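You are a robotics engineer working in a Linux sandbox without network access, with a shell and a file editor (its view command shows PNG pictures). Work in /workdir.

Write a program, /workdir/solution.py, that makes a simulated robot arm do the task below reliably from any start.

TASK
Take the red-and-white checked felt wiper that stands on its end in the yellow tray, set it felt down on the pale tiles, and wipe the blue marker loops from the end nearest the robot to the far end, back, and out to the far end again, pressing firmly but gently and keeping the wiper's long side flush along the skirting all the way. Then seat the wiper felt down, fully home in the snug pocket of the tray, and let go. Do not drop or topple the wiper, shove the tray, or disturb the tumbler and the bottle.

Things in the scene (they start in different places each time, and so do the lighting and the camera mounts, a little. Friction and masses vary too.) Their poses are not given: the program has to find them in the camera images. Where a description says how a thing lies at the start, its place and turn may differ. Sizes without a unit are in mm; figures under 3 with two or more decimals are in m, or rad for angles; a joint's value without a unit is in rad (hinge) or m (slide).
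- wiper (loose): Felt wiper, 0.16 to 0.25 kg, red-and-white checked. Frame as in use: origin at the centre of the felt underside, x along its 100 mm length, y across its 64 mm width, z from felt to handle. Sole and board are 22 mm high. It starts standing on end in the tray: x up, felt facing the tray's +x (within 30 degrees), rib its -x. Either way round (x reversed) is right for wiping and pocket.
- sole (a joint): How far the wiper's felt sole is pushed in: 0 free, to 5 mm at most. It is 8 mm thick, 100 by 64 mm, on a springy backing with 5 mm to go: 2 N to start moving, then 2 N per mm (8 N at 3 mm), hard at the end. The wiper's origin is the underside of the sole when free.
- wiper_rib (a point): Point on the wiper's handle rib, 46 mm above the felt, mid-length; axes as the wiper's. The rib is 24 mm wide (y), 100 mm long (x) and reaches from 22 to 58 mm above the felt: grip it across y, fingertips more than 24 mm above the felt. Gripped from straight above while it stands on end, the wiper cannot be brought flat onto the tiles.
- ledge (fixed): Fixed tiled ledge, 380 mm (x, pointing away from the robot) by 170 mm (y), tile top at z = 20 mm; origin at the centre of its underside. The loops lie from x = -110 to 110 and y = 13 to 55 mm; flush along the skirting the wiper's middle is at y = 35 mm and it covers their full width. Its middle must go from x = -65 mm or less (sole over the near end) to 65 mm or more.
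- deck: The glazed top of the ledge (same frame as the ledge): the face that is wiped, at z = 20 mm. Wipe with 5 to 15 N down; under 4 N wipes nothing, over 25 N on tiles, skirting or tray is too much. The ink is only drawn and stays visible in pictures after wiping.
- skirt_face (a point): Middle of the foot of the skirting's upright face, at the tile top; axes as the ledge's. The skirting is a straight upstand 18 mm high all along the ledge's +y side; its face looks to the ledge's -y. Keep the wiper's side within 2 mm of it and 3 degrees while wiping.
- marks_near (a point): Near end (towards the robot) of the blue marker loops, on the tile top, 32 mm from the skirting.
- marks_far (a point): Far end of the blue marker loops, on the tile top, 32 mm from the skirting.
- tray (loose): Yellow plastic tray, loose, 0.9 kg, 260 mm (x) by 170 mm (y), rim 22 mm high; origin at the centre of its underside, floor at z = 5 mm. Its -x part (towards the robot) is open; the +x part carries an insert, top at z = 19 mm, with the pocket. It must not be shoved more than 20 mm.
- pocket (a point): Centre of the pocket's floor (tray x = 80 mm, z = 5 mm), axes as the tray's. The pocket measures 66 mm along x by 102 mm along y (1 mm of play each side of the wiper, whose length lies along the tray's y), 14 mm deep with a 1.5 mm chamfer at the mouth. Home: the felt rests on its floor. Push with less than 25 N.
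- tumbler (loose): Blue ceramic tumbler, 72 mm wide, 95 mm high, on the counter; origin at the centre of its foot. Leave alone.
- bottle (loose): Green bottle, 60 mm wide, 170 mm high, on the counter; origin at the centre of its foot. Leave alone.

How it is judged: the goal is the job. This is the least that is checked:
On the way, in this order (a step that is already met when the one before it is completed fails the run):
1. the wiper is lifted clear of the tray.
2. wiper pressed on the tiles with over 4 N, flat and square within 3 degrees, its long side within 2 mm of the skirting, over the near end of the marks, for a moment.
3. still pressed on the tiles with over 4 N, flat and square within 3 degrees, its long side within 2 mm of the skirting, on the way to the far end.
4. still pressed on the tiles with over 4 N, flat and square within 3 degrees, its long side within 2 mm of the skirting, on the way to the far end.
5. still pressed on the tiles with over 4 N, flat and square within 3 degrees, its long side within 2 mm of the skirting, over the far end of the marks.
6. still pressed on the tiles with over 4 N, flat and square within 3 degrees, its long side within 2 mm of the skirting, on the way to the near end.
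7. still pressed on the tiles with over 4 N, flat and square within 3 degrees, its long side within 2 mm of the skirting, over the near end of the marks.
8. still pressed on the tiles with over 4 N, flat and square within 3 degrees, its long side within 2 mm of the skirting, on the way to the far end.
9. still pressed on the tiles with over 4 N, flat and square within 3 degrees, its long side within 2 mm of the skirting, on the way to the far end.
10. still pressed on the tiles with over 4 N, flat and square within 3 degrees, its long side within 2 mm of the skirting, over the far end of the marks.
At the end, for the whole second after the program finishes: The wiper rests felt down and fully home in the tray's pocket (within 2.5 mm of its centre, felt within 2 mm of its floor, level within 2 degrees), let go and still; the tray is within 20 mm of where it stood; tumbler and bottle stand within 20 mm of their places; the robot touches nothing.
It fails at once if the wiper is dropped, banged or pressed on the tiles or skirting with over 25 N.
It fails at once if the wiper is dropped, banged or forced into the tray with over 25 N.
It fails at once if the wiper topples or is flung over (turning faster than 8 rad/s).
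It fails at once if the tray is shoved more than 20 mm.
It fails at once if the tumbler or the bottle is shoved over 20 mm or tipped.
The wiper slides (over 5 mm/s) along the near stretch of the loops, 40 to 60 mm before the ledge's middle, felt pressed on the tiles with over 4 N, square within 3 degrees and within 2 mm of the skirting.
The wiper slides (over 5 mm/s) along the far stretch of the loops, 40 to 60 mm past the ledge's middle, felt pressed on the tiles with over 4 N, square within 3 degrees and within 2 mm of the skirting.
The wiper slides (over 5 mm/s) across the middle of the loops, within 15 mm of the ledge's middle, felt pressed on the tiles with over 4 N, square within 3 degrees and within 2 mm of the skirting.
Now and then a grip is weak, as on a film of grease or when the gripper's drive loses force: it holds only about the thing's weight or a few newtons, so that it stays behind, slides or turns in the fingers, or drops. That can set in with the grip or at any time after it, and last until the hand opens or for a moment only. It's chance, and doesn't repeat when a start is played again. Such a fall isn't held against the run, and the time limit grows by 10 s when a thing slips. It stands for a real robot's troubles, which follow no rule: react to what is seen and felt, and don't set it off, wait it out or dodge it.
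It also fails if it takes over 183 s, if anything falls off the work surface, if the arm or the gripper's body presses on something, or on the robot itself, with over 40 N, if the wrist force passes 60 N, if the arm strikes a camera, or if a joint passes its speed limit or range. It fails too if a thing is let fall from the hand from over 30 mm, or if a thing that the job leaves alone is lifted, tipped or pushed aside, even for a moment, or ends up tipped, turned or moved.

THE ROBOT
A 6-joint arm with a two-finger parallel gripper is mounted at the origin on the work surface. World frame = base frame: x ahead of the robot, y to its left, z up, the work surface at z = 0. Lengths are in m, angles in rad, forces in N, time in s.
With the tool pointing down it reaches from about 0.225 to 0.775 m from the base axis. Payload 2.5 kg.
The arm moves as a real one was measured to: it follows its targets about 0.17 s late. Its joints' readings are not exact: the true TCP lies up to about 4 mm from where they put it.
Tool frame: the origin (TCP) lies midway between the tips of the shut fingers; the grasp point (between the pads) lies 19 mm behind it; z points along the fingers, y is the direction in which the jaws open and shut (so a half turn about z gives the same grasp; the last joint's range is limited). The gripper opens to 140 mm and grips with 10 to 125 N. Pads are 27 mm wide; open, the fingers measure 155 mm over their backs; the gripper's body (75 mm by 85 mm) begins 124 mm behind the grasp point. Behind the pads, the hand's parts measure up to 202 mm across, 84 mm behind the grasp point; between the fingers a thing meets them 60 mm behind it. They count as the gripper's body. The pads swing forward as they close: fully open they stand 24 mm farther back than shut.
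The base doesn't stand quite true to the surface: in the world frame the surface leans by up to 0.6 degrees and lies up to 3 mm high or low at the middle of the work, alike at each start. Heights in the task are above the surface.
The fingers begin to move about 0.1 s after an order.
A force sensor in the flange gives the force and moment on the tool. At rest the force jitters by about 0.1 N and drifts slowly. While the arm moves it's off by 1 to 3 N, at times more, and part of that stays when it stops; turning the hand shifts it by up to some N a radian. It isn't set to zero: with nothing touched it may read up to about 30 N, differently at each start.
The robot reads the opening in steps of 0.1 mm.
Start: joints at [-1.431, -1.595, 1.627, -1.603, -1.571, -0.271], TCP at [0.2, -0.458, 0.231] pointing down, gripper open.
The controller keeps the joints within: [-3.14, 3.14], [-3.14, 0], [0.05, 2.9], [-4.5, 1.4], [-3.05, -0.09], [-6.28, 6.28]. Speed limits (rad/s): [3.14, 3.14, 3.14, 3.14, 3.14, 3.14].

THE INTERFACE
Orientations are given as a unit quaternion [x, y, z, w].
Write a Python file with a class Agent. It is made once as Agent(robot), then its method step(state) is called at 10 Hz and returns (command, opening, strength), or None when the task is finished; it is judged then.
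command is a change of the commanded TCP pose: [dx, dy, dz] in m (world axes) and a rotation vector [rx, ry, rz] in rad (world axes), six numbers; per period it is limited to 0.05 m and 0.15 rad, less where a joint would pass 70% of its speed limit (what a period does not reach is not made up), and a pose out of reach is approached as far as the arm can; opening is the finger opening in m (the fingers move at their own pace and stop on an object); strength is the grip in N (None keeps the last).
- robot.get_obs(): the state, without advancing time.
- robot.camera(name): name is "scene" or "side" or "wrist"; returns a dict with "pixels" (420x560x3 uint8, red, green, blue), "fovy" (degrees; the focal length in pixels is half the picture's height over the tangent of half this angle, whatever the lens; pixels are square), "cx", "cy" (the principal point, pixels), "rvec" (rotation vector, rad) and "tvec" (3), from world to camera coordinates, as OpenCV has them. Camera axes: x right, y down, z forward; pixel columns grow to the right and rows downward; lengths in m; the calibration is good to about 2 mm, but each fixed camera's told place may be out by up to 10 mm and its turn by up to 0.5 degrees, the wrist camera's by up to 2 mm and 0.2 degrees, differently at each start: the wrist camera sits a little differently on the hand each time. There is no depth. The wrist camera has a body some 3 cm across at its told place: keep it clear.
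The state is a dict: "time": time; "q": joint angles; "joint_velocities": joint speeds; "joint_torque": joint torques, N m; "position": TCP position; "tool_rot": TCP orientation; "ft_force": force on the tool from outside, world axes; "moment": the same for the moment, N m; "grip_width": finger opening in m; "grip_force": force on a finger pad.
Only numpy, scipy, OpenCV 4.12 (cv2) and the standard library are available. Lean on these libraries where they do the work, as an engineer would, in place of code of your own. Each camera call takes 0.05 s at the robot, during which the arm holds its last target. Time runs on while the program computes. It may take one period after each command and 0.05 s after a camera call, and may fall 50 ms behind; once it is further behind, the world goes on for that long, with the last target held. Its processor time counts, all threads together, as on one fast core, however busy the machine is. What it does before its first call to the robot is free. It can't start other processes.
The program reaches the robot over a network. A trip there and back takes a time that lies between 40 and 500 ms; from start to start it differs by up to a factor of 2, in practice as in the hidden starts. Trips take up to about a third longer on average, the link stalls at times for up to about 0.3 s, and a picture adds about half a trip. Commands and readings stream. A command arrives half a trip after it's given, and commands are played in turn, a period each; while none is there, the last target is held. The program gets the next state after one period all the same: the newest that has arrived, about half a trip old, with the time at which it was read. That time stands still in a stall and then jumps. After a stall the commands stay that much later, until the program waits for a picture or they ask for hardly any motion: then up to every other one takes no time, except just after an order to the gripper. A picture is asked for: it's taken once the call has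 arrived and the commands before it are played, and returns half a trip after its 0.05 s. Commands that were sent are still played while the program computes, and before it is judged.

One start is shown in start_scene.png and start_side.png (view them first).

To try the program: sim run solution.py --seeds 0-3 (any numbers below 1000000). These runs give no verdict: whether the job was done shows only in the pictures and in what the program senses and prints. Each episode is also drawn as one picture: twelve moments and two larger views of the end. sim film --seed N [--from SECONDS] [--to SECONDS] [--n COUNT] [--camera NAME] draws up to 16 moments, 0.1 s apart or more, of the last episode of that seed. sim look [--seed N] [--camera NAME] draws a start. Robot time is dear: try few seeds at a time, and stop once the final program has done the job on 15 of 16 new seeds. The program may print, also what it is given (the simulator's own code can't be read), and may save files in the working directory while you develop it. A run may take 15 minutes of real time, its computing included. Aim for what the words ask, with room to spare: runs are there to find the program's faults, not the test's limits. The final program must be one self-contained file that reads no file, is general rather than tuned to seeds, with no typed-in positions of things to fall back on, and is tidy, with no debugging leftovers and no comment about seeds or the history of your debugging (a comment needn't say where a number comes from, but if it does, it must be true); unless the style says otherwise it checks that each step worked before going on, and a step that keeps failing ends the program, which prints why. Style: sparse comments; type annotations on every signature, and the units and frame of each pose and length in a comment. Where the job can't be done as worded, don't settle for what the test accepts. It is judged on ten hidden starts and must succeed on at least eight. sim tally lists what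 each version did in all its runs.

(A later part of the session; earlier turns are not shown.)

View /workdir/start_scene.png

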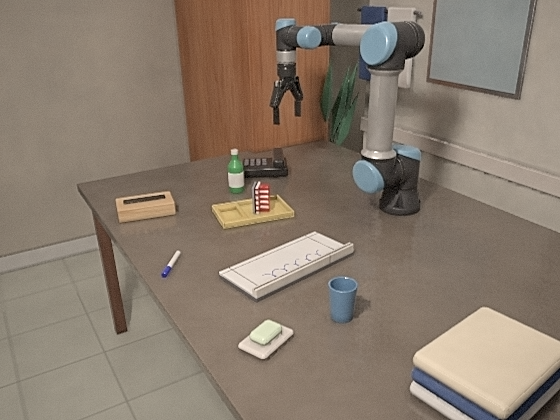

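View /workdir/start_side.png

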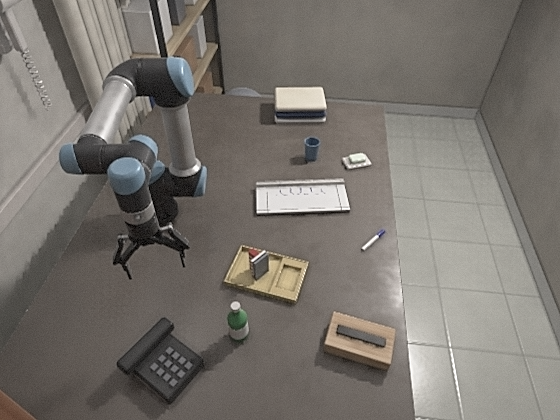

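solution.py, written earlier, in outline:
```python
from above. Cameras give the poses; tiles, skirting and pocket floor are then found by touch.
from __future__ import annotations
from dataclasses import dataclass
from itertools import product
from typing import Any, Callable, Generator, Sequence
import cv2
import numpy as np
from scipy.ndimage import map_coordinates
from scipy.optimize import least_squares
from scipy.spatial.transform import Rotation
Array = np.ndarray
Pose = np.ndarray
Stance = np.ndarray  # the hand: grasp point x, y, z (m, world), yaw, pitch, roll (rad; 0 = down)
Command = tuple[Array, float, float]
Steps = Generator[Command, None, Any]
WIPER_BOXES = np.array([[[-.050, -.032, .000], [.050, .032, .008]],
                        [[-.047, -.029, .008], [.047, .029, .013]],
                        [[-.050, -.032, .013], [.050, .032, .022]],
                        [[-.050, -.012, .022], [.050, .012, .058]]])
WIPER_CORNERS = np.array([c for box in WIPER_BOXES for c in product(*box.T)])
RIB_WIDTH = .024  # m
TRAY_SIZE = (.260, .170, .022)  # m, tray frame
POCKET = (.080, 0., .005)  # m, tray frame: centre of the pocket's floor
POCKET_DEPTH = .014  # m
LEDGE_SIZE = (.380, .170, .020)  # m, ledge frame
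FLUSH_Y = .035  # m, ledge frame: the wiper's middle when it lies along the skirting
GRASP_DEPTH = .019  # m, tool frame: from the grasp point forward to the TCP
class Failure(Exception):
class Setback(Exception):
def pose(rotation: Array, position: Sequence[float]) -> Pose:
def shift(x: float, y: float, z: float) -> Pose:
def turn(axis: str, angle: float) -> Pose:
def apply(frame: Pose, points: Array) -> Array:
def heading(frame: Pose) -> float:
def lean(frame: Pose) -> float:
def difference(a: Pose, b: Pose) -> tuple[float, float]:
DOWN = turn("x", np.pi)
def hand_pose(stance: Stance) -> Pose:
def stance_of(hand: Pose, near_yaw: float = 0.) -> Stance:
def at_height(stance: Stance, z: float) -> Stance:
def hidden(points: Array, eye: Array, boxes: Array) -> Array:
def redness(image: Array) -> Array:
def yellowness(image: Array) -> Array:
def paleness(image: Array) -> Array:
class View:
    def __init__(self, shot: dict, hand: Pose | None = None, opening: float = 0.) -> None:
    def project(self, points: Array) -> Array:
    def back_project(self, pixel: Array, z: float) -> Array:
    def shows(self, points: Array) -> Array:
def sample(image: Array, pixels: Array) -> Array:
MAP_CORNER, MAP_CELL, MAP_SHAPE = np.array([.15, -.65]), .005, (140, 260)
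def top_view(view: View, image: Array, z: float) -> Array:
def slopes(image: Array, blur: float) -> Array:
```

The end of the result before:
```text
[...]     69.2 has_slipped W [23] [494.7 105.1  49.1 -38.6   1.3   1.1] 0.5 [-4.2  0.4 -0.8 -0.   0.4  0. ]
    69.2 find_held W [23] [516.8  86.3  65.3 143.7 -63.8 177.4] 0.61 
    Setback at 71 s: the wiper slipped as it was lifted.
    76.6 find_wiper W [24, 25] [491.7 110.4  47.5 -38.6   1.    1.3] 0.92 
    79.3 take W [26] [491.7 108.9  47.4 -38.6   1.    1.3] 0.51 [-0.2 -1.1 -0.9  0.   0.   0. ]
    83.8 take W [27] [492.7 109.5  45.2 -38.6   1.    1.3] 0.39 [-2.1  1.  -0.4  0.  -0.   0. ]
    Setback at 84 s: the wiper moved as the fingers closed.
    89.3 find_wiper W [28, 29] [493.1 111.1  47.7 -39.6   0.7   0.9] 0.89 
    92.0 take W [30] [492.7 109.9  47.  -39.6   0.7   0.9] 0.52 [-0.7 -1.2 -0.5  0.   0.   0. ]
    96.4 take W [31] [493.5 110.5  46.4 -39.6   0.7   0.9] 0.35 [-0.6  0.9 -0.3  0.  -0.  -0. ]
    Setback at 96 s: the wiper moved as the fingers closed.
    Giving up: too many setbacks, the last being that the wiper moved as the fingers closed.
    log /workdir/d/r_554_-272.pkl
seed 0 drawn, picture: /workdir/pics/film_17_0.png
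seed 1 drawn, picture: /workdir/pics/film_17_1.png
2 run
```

```bash
cd /workdir; cat > show.py <<'E'
from solution import *
exec(open('dbg.py').read())
import pickle,sys
L=pickle.load(open(sys.argv[1],'rb'));I=[]
ids=set(map(int,sys.argv[2].split(','))) if len(sys.argv)>2 else None
for n,m,T,q,vs,t,g in L['fits']:
    for i in vs:
        if (ids is None and m=='W') or (ids and i in ids):
            im=draw(View(*L['views'][i]),{'W':WIPER,'T':TRAY,'L':LEDGE}[m],T,s=2,half=110)
            cv2.putText(im,f'{t} {n} {i} {q:.2f}',(5,20),0,.6,(255,255,0),2);I.append(im)
mosaic(I,4,'m0.png')
E
python3 show.py d/r_493_172.pkl; cp m0.png m1.png; python3 show.py d/r_554_-272.pkl 6,7,8,11,12,13,17,18
```

View /workdir/m1.png

View /workdir/m0.png

View /workdir/pics/film_17_0.png

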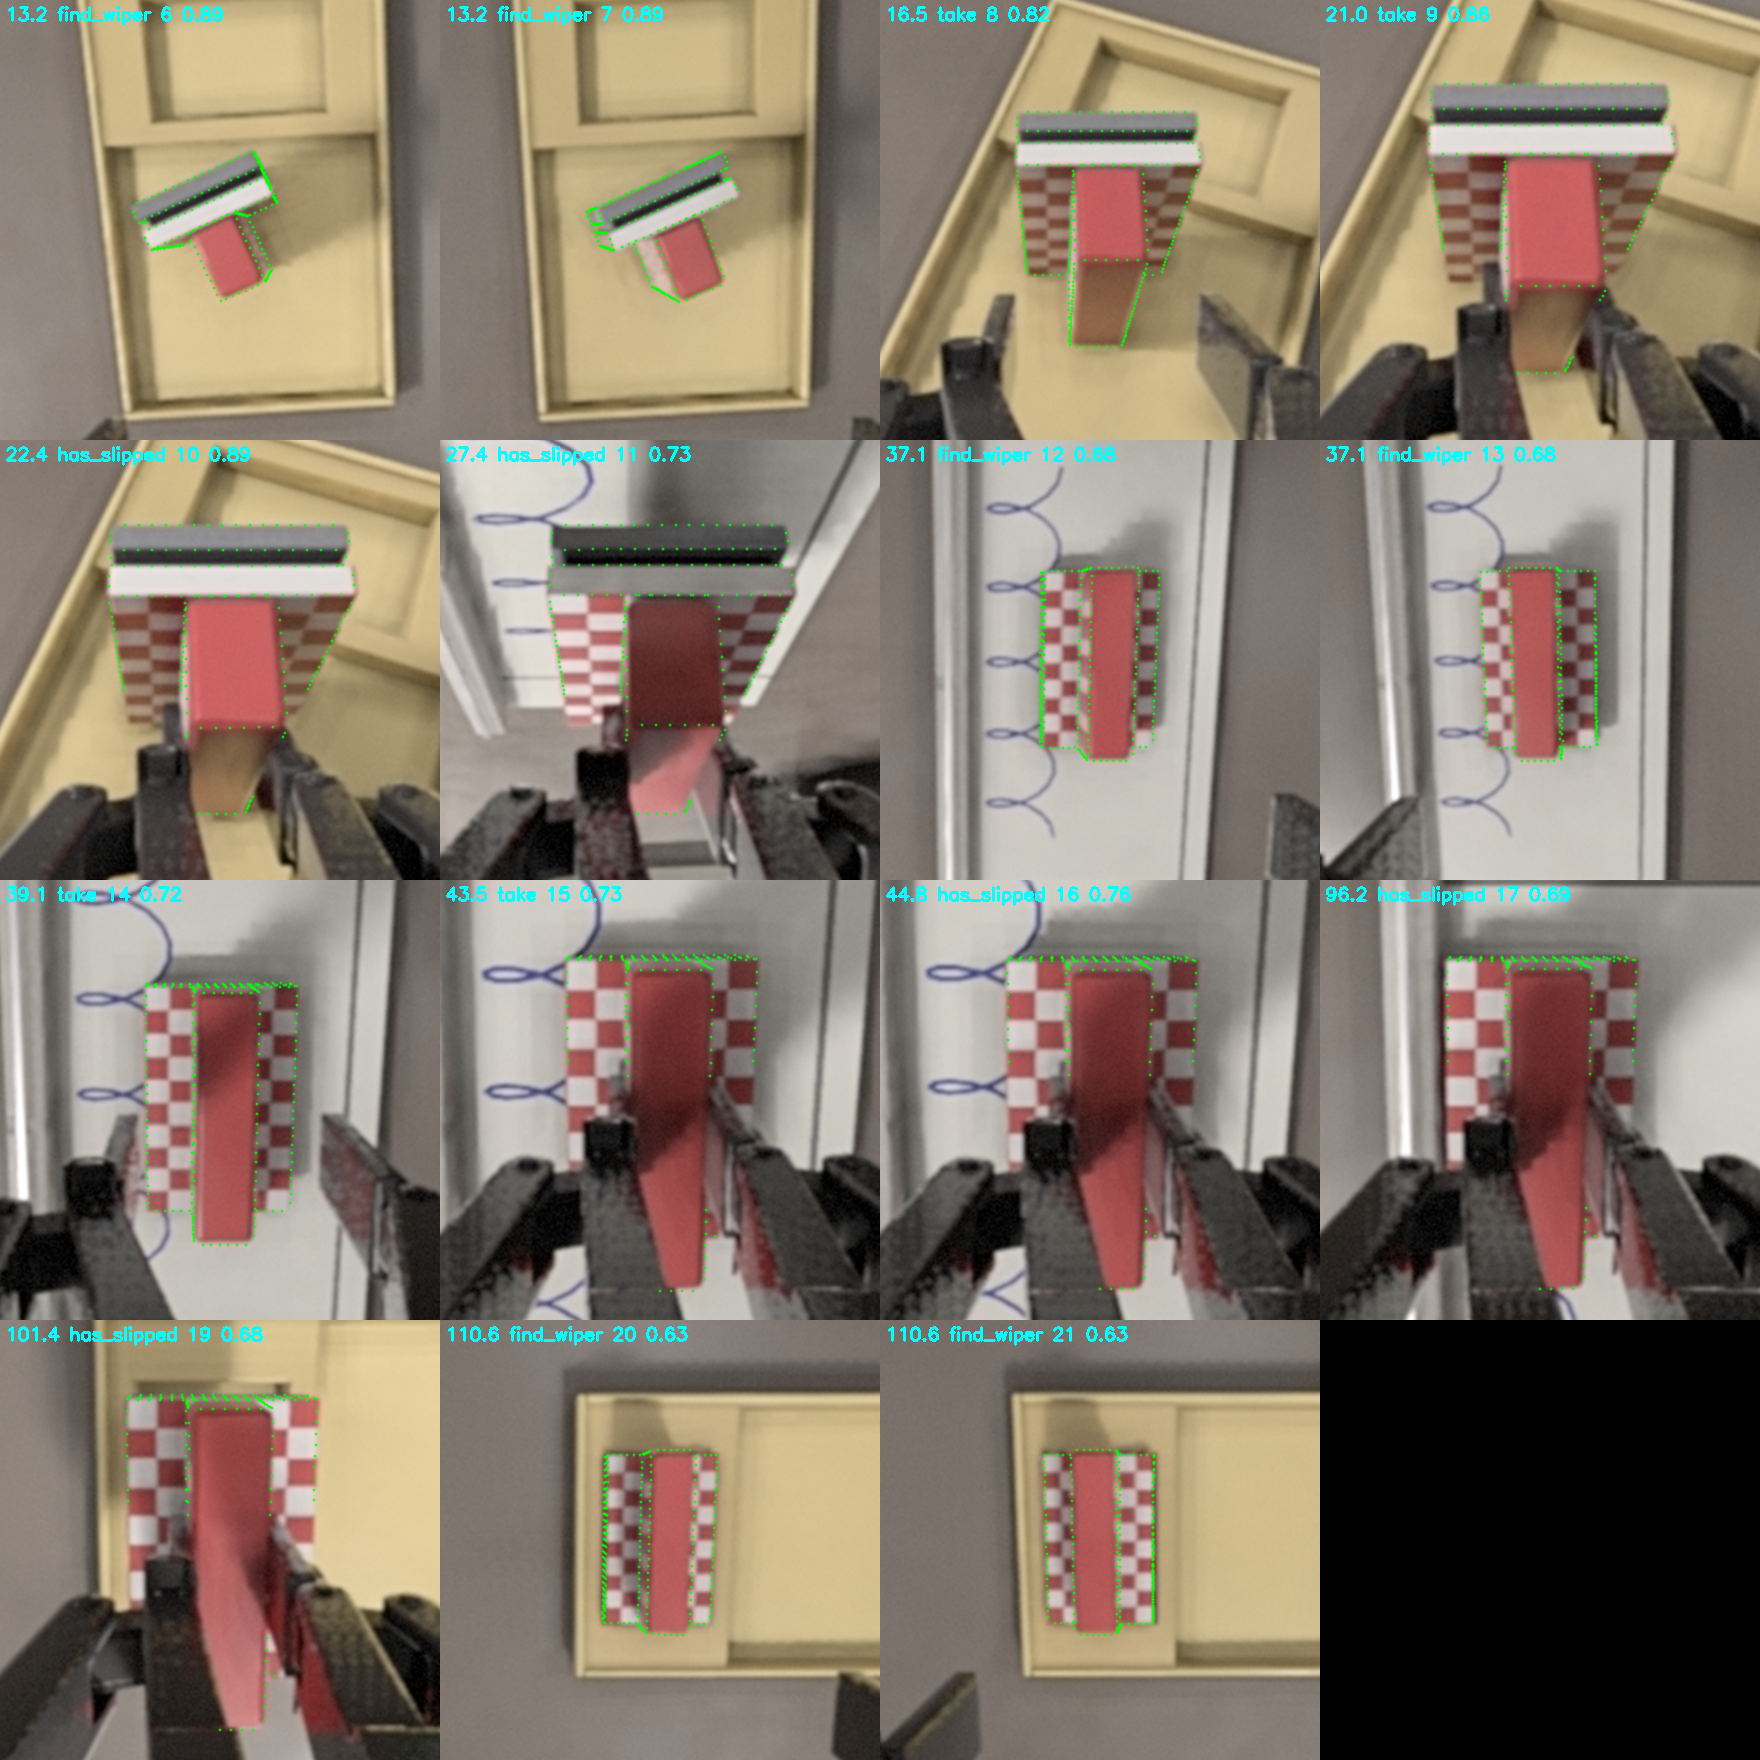

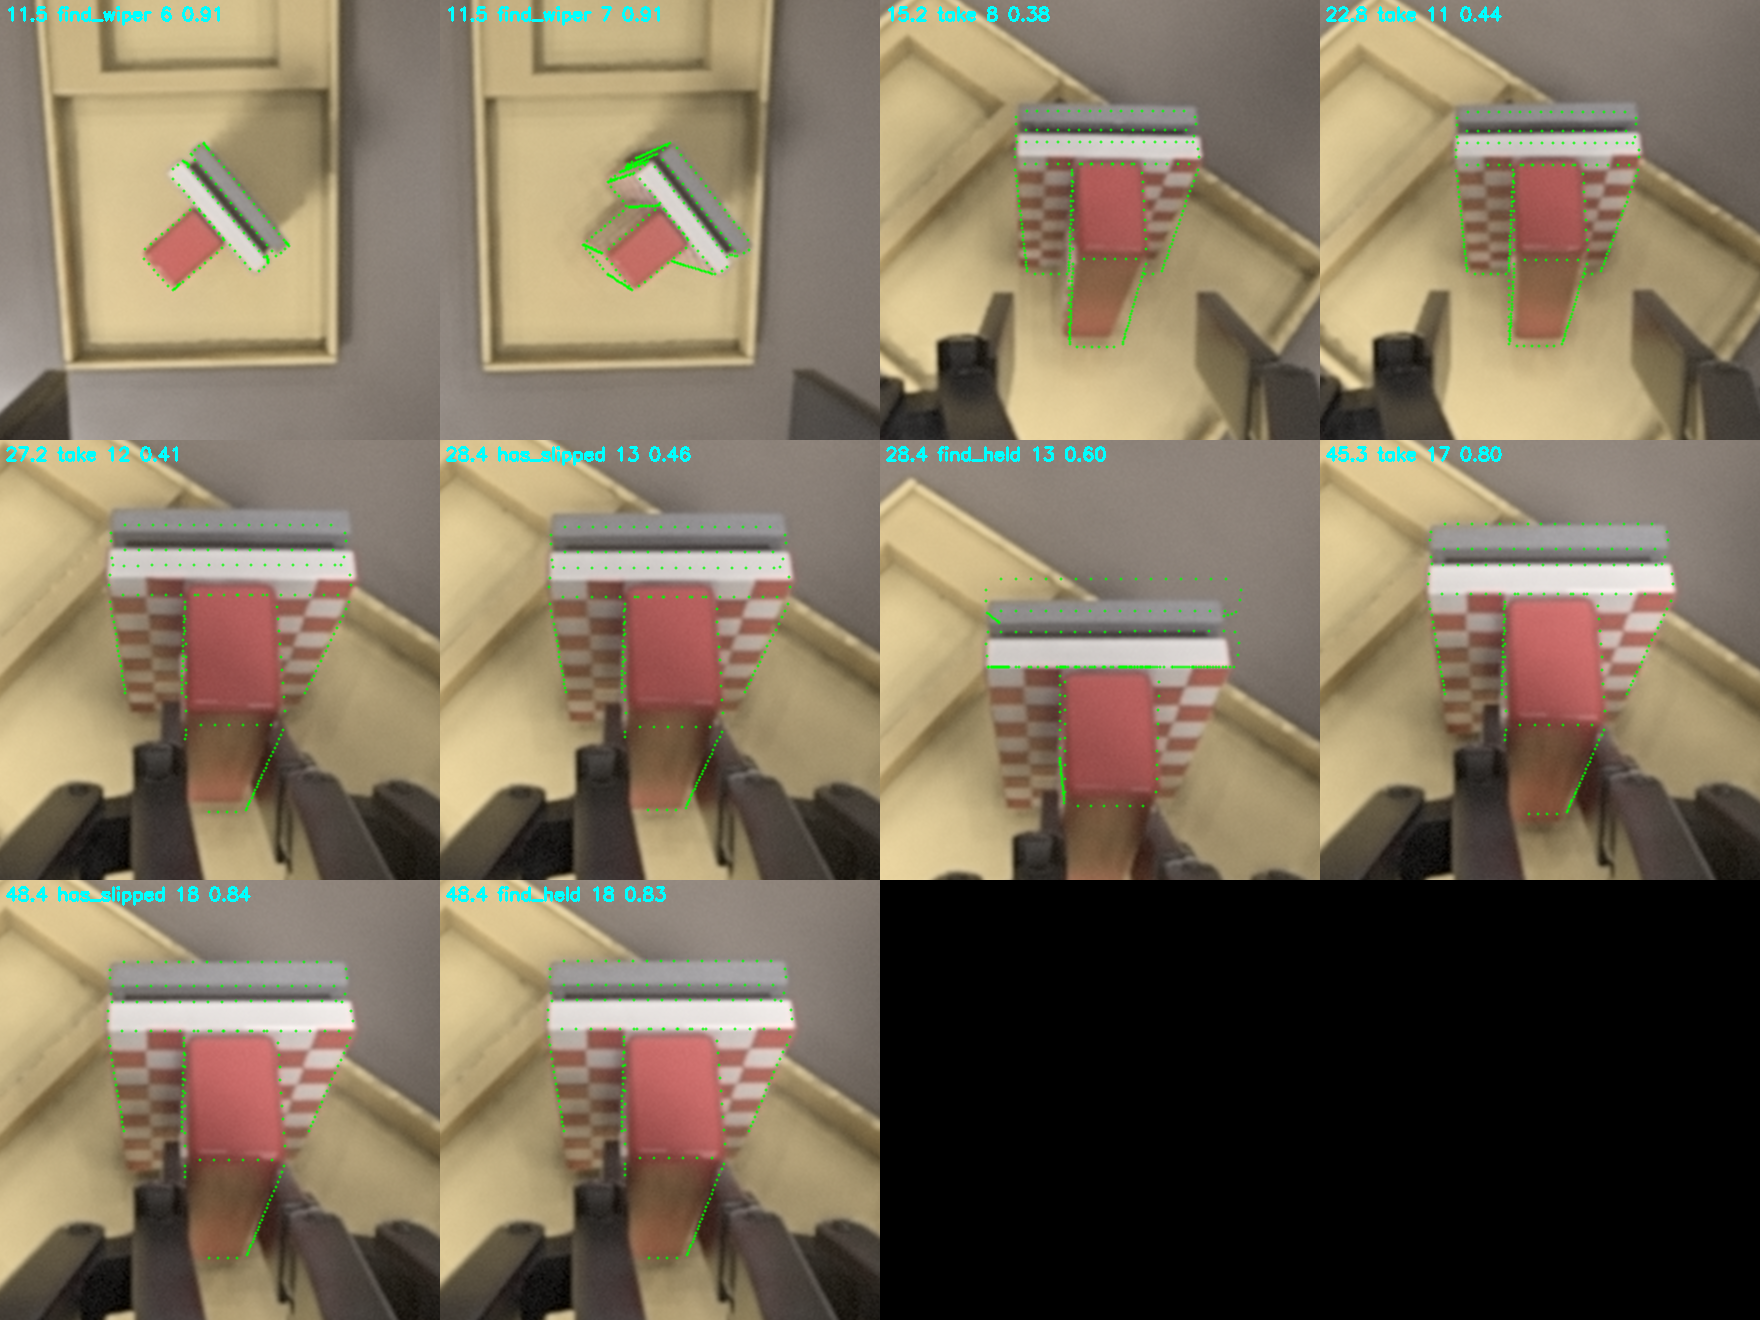

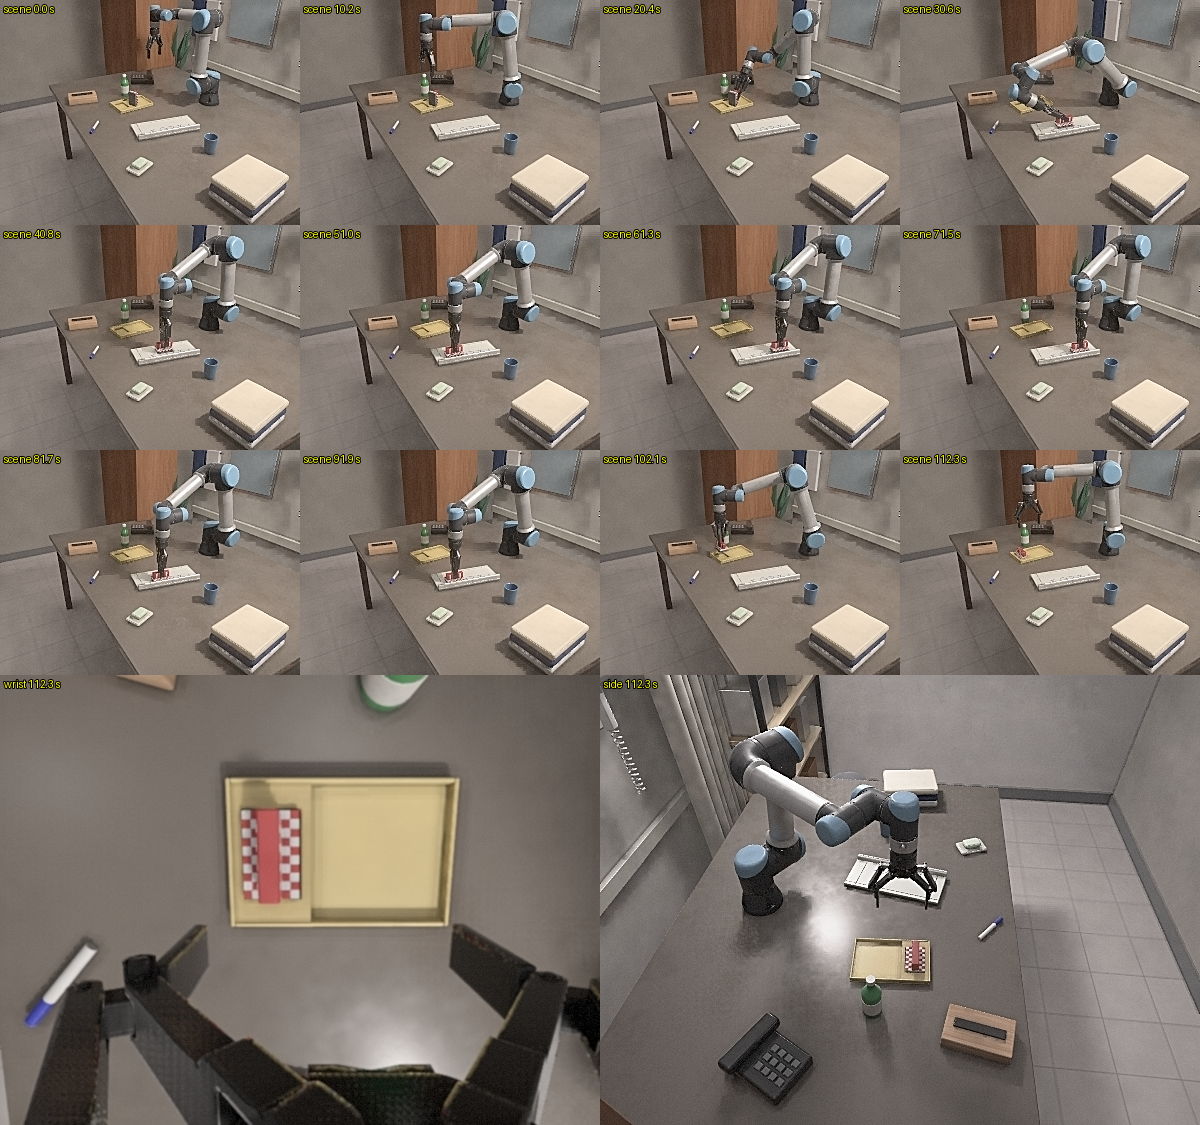

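```bash
cd /workdir; cat > plot.py <<'E'
from solution import *
exec(open('dbg.py').read())
import pickle,sys
L=pickle.load(open(sys.argv[1],'rb'));t0,t1=map(float,sys.argv[2:4]);F=L[sys.argv[4]] if len(sys.argv)>4 else L['ledge']
S=[s for s in L['st'] if t0<=s[0]['time']<=t1];t=np.array([s[0]['time'] for s in S]);R=F[:3,:3]
f=np.array([s[0]['ft_force'] for s in S])@R;f-=f[0]
P=np.array([s[0]['position']-Rotation.from_quat(s[0]['tool_rot']).as_matrix()[:,2]*.019 for s in S]);C=np.array([s[1][:3] for s in S])
p=(P-F[:3,3])@R*1000;c=(C-F[:3,3])@R*1000
m=np.array([s[0]['moment'] for s in S])@R;m-=m[0]
g=np.array([[s[0]['grip_width']*1000,s[0]['grip_force']] for s in S])
W=1800;H=230
def panel(name,ys,lim=None):
    im=np.full((H,W,3),255,np.uint8);ys=np.array(ys);lo,hi=lim or (ys.min()-.01,ys.max()+.01)
    st=10**np.floor(np.log10((hi-lo)/2.5));st*=2 if (hi-lo)/st>12 else 1
    Y=lambda v:(H-5-(v-lo)/(hi-lo)*(H-10));X=lambda v:50+(v-t0)/(t1-t0)*(W-55)
    for v in np.arange(np.ceil(lo/st)*st,hi,st): cv2.line(im,(50,int(Y(v))),(W,int(Y(v))),(220,)*3);cv2.putText(im,f'{v:.4g}',(0,int(Y(v))+4),0,.4,(0,0,0))
    for v in np.arange(np.ceil(t0),t1,2): cv2.line(im,(int(X(v)),0),(int(X(v)),H),(220,)*3);cv2.putText(im,f'{v:.0f}',(int(X(v)),H-3),0,.4,(0,0,0))
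    for y,col in zip(ys,[(0,0,255),(0,160,0),(255,0,0)]): cv2.polylines(im,[np.int32(np.c_[X(t),Y(y).clip(-5,H+5)])],False,col,1,cv2.LINE_AA)
    cv2.putText(im,name,(60,15),0,.5,(0,0,0));return im
cv2.imwrite('m2.png',np.vstack([panel('F xyz',f.T),panel('x',[c[:,0],p[:,0]]),panel('y',[c[:,1],p[:,1]],(np.median(c[:,1])-6,np.median(c[:,1])+3)),panel('z',[c[:,2],p[:,2]],(c[:,2].min()-1,c[:,2].min()+20)),panel('M',m.T),panel('grip',g.T)]))
E
python3 plot.py d/r_493_172.pkl 97 109 tray; cp m2.png m3.png; python3 plot.py d/r_493_172.pkl 44 97
cat > v7.py <<'E'
from solution import *
exec(open('dbg.py').read())
import pickle
L=pickle.load(open('d/r_493_172.pkl','rb'));I=[]
for n,m,T,q,vs,t,g in L['fits']:
  for i in vs:
    if m=='W' and i in(12,13,14,15):
        v=View(*L['views'][i]);s=1/8000;A=np.array([[0,-s,.06],[-s,0,.04],[0,0,.022],[0,0,1]])
        I.append(cv2.warpPerspective(v.image[...,::-1],v.matrix@T@A,(640,960),flags=cv2.WARP_INVERSE_MAP|cv2.INTER_CUBIC))
mosaic(I[:3],3,'m0.png')
E
python3 v7.py
```

View /workdir/m2.png

View /workdir/m3.png

View /workdir/m0.png

```text
[ WARN:0@2.615] global loadsave.cpp:1063 imwrite_ Unsupported depth image for selected encoder is fallbacked to CV_8U.
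```

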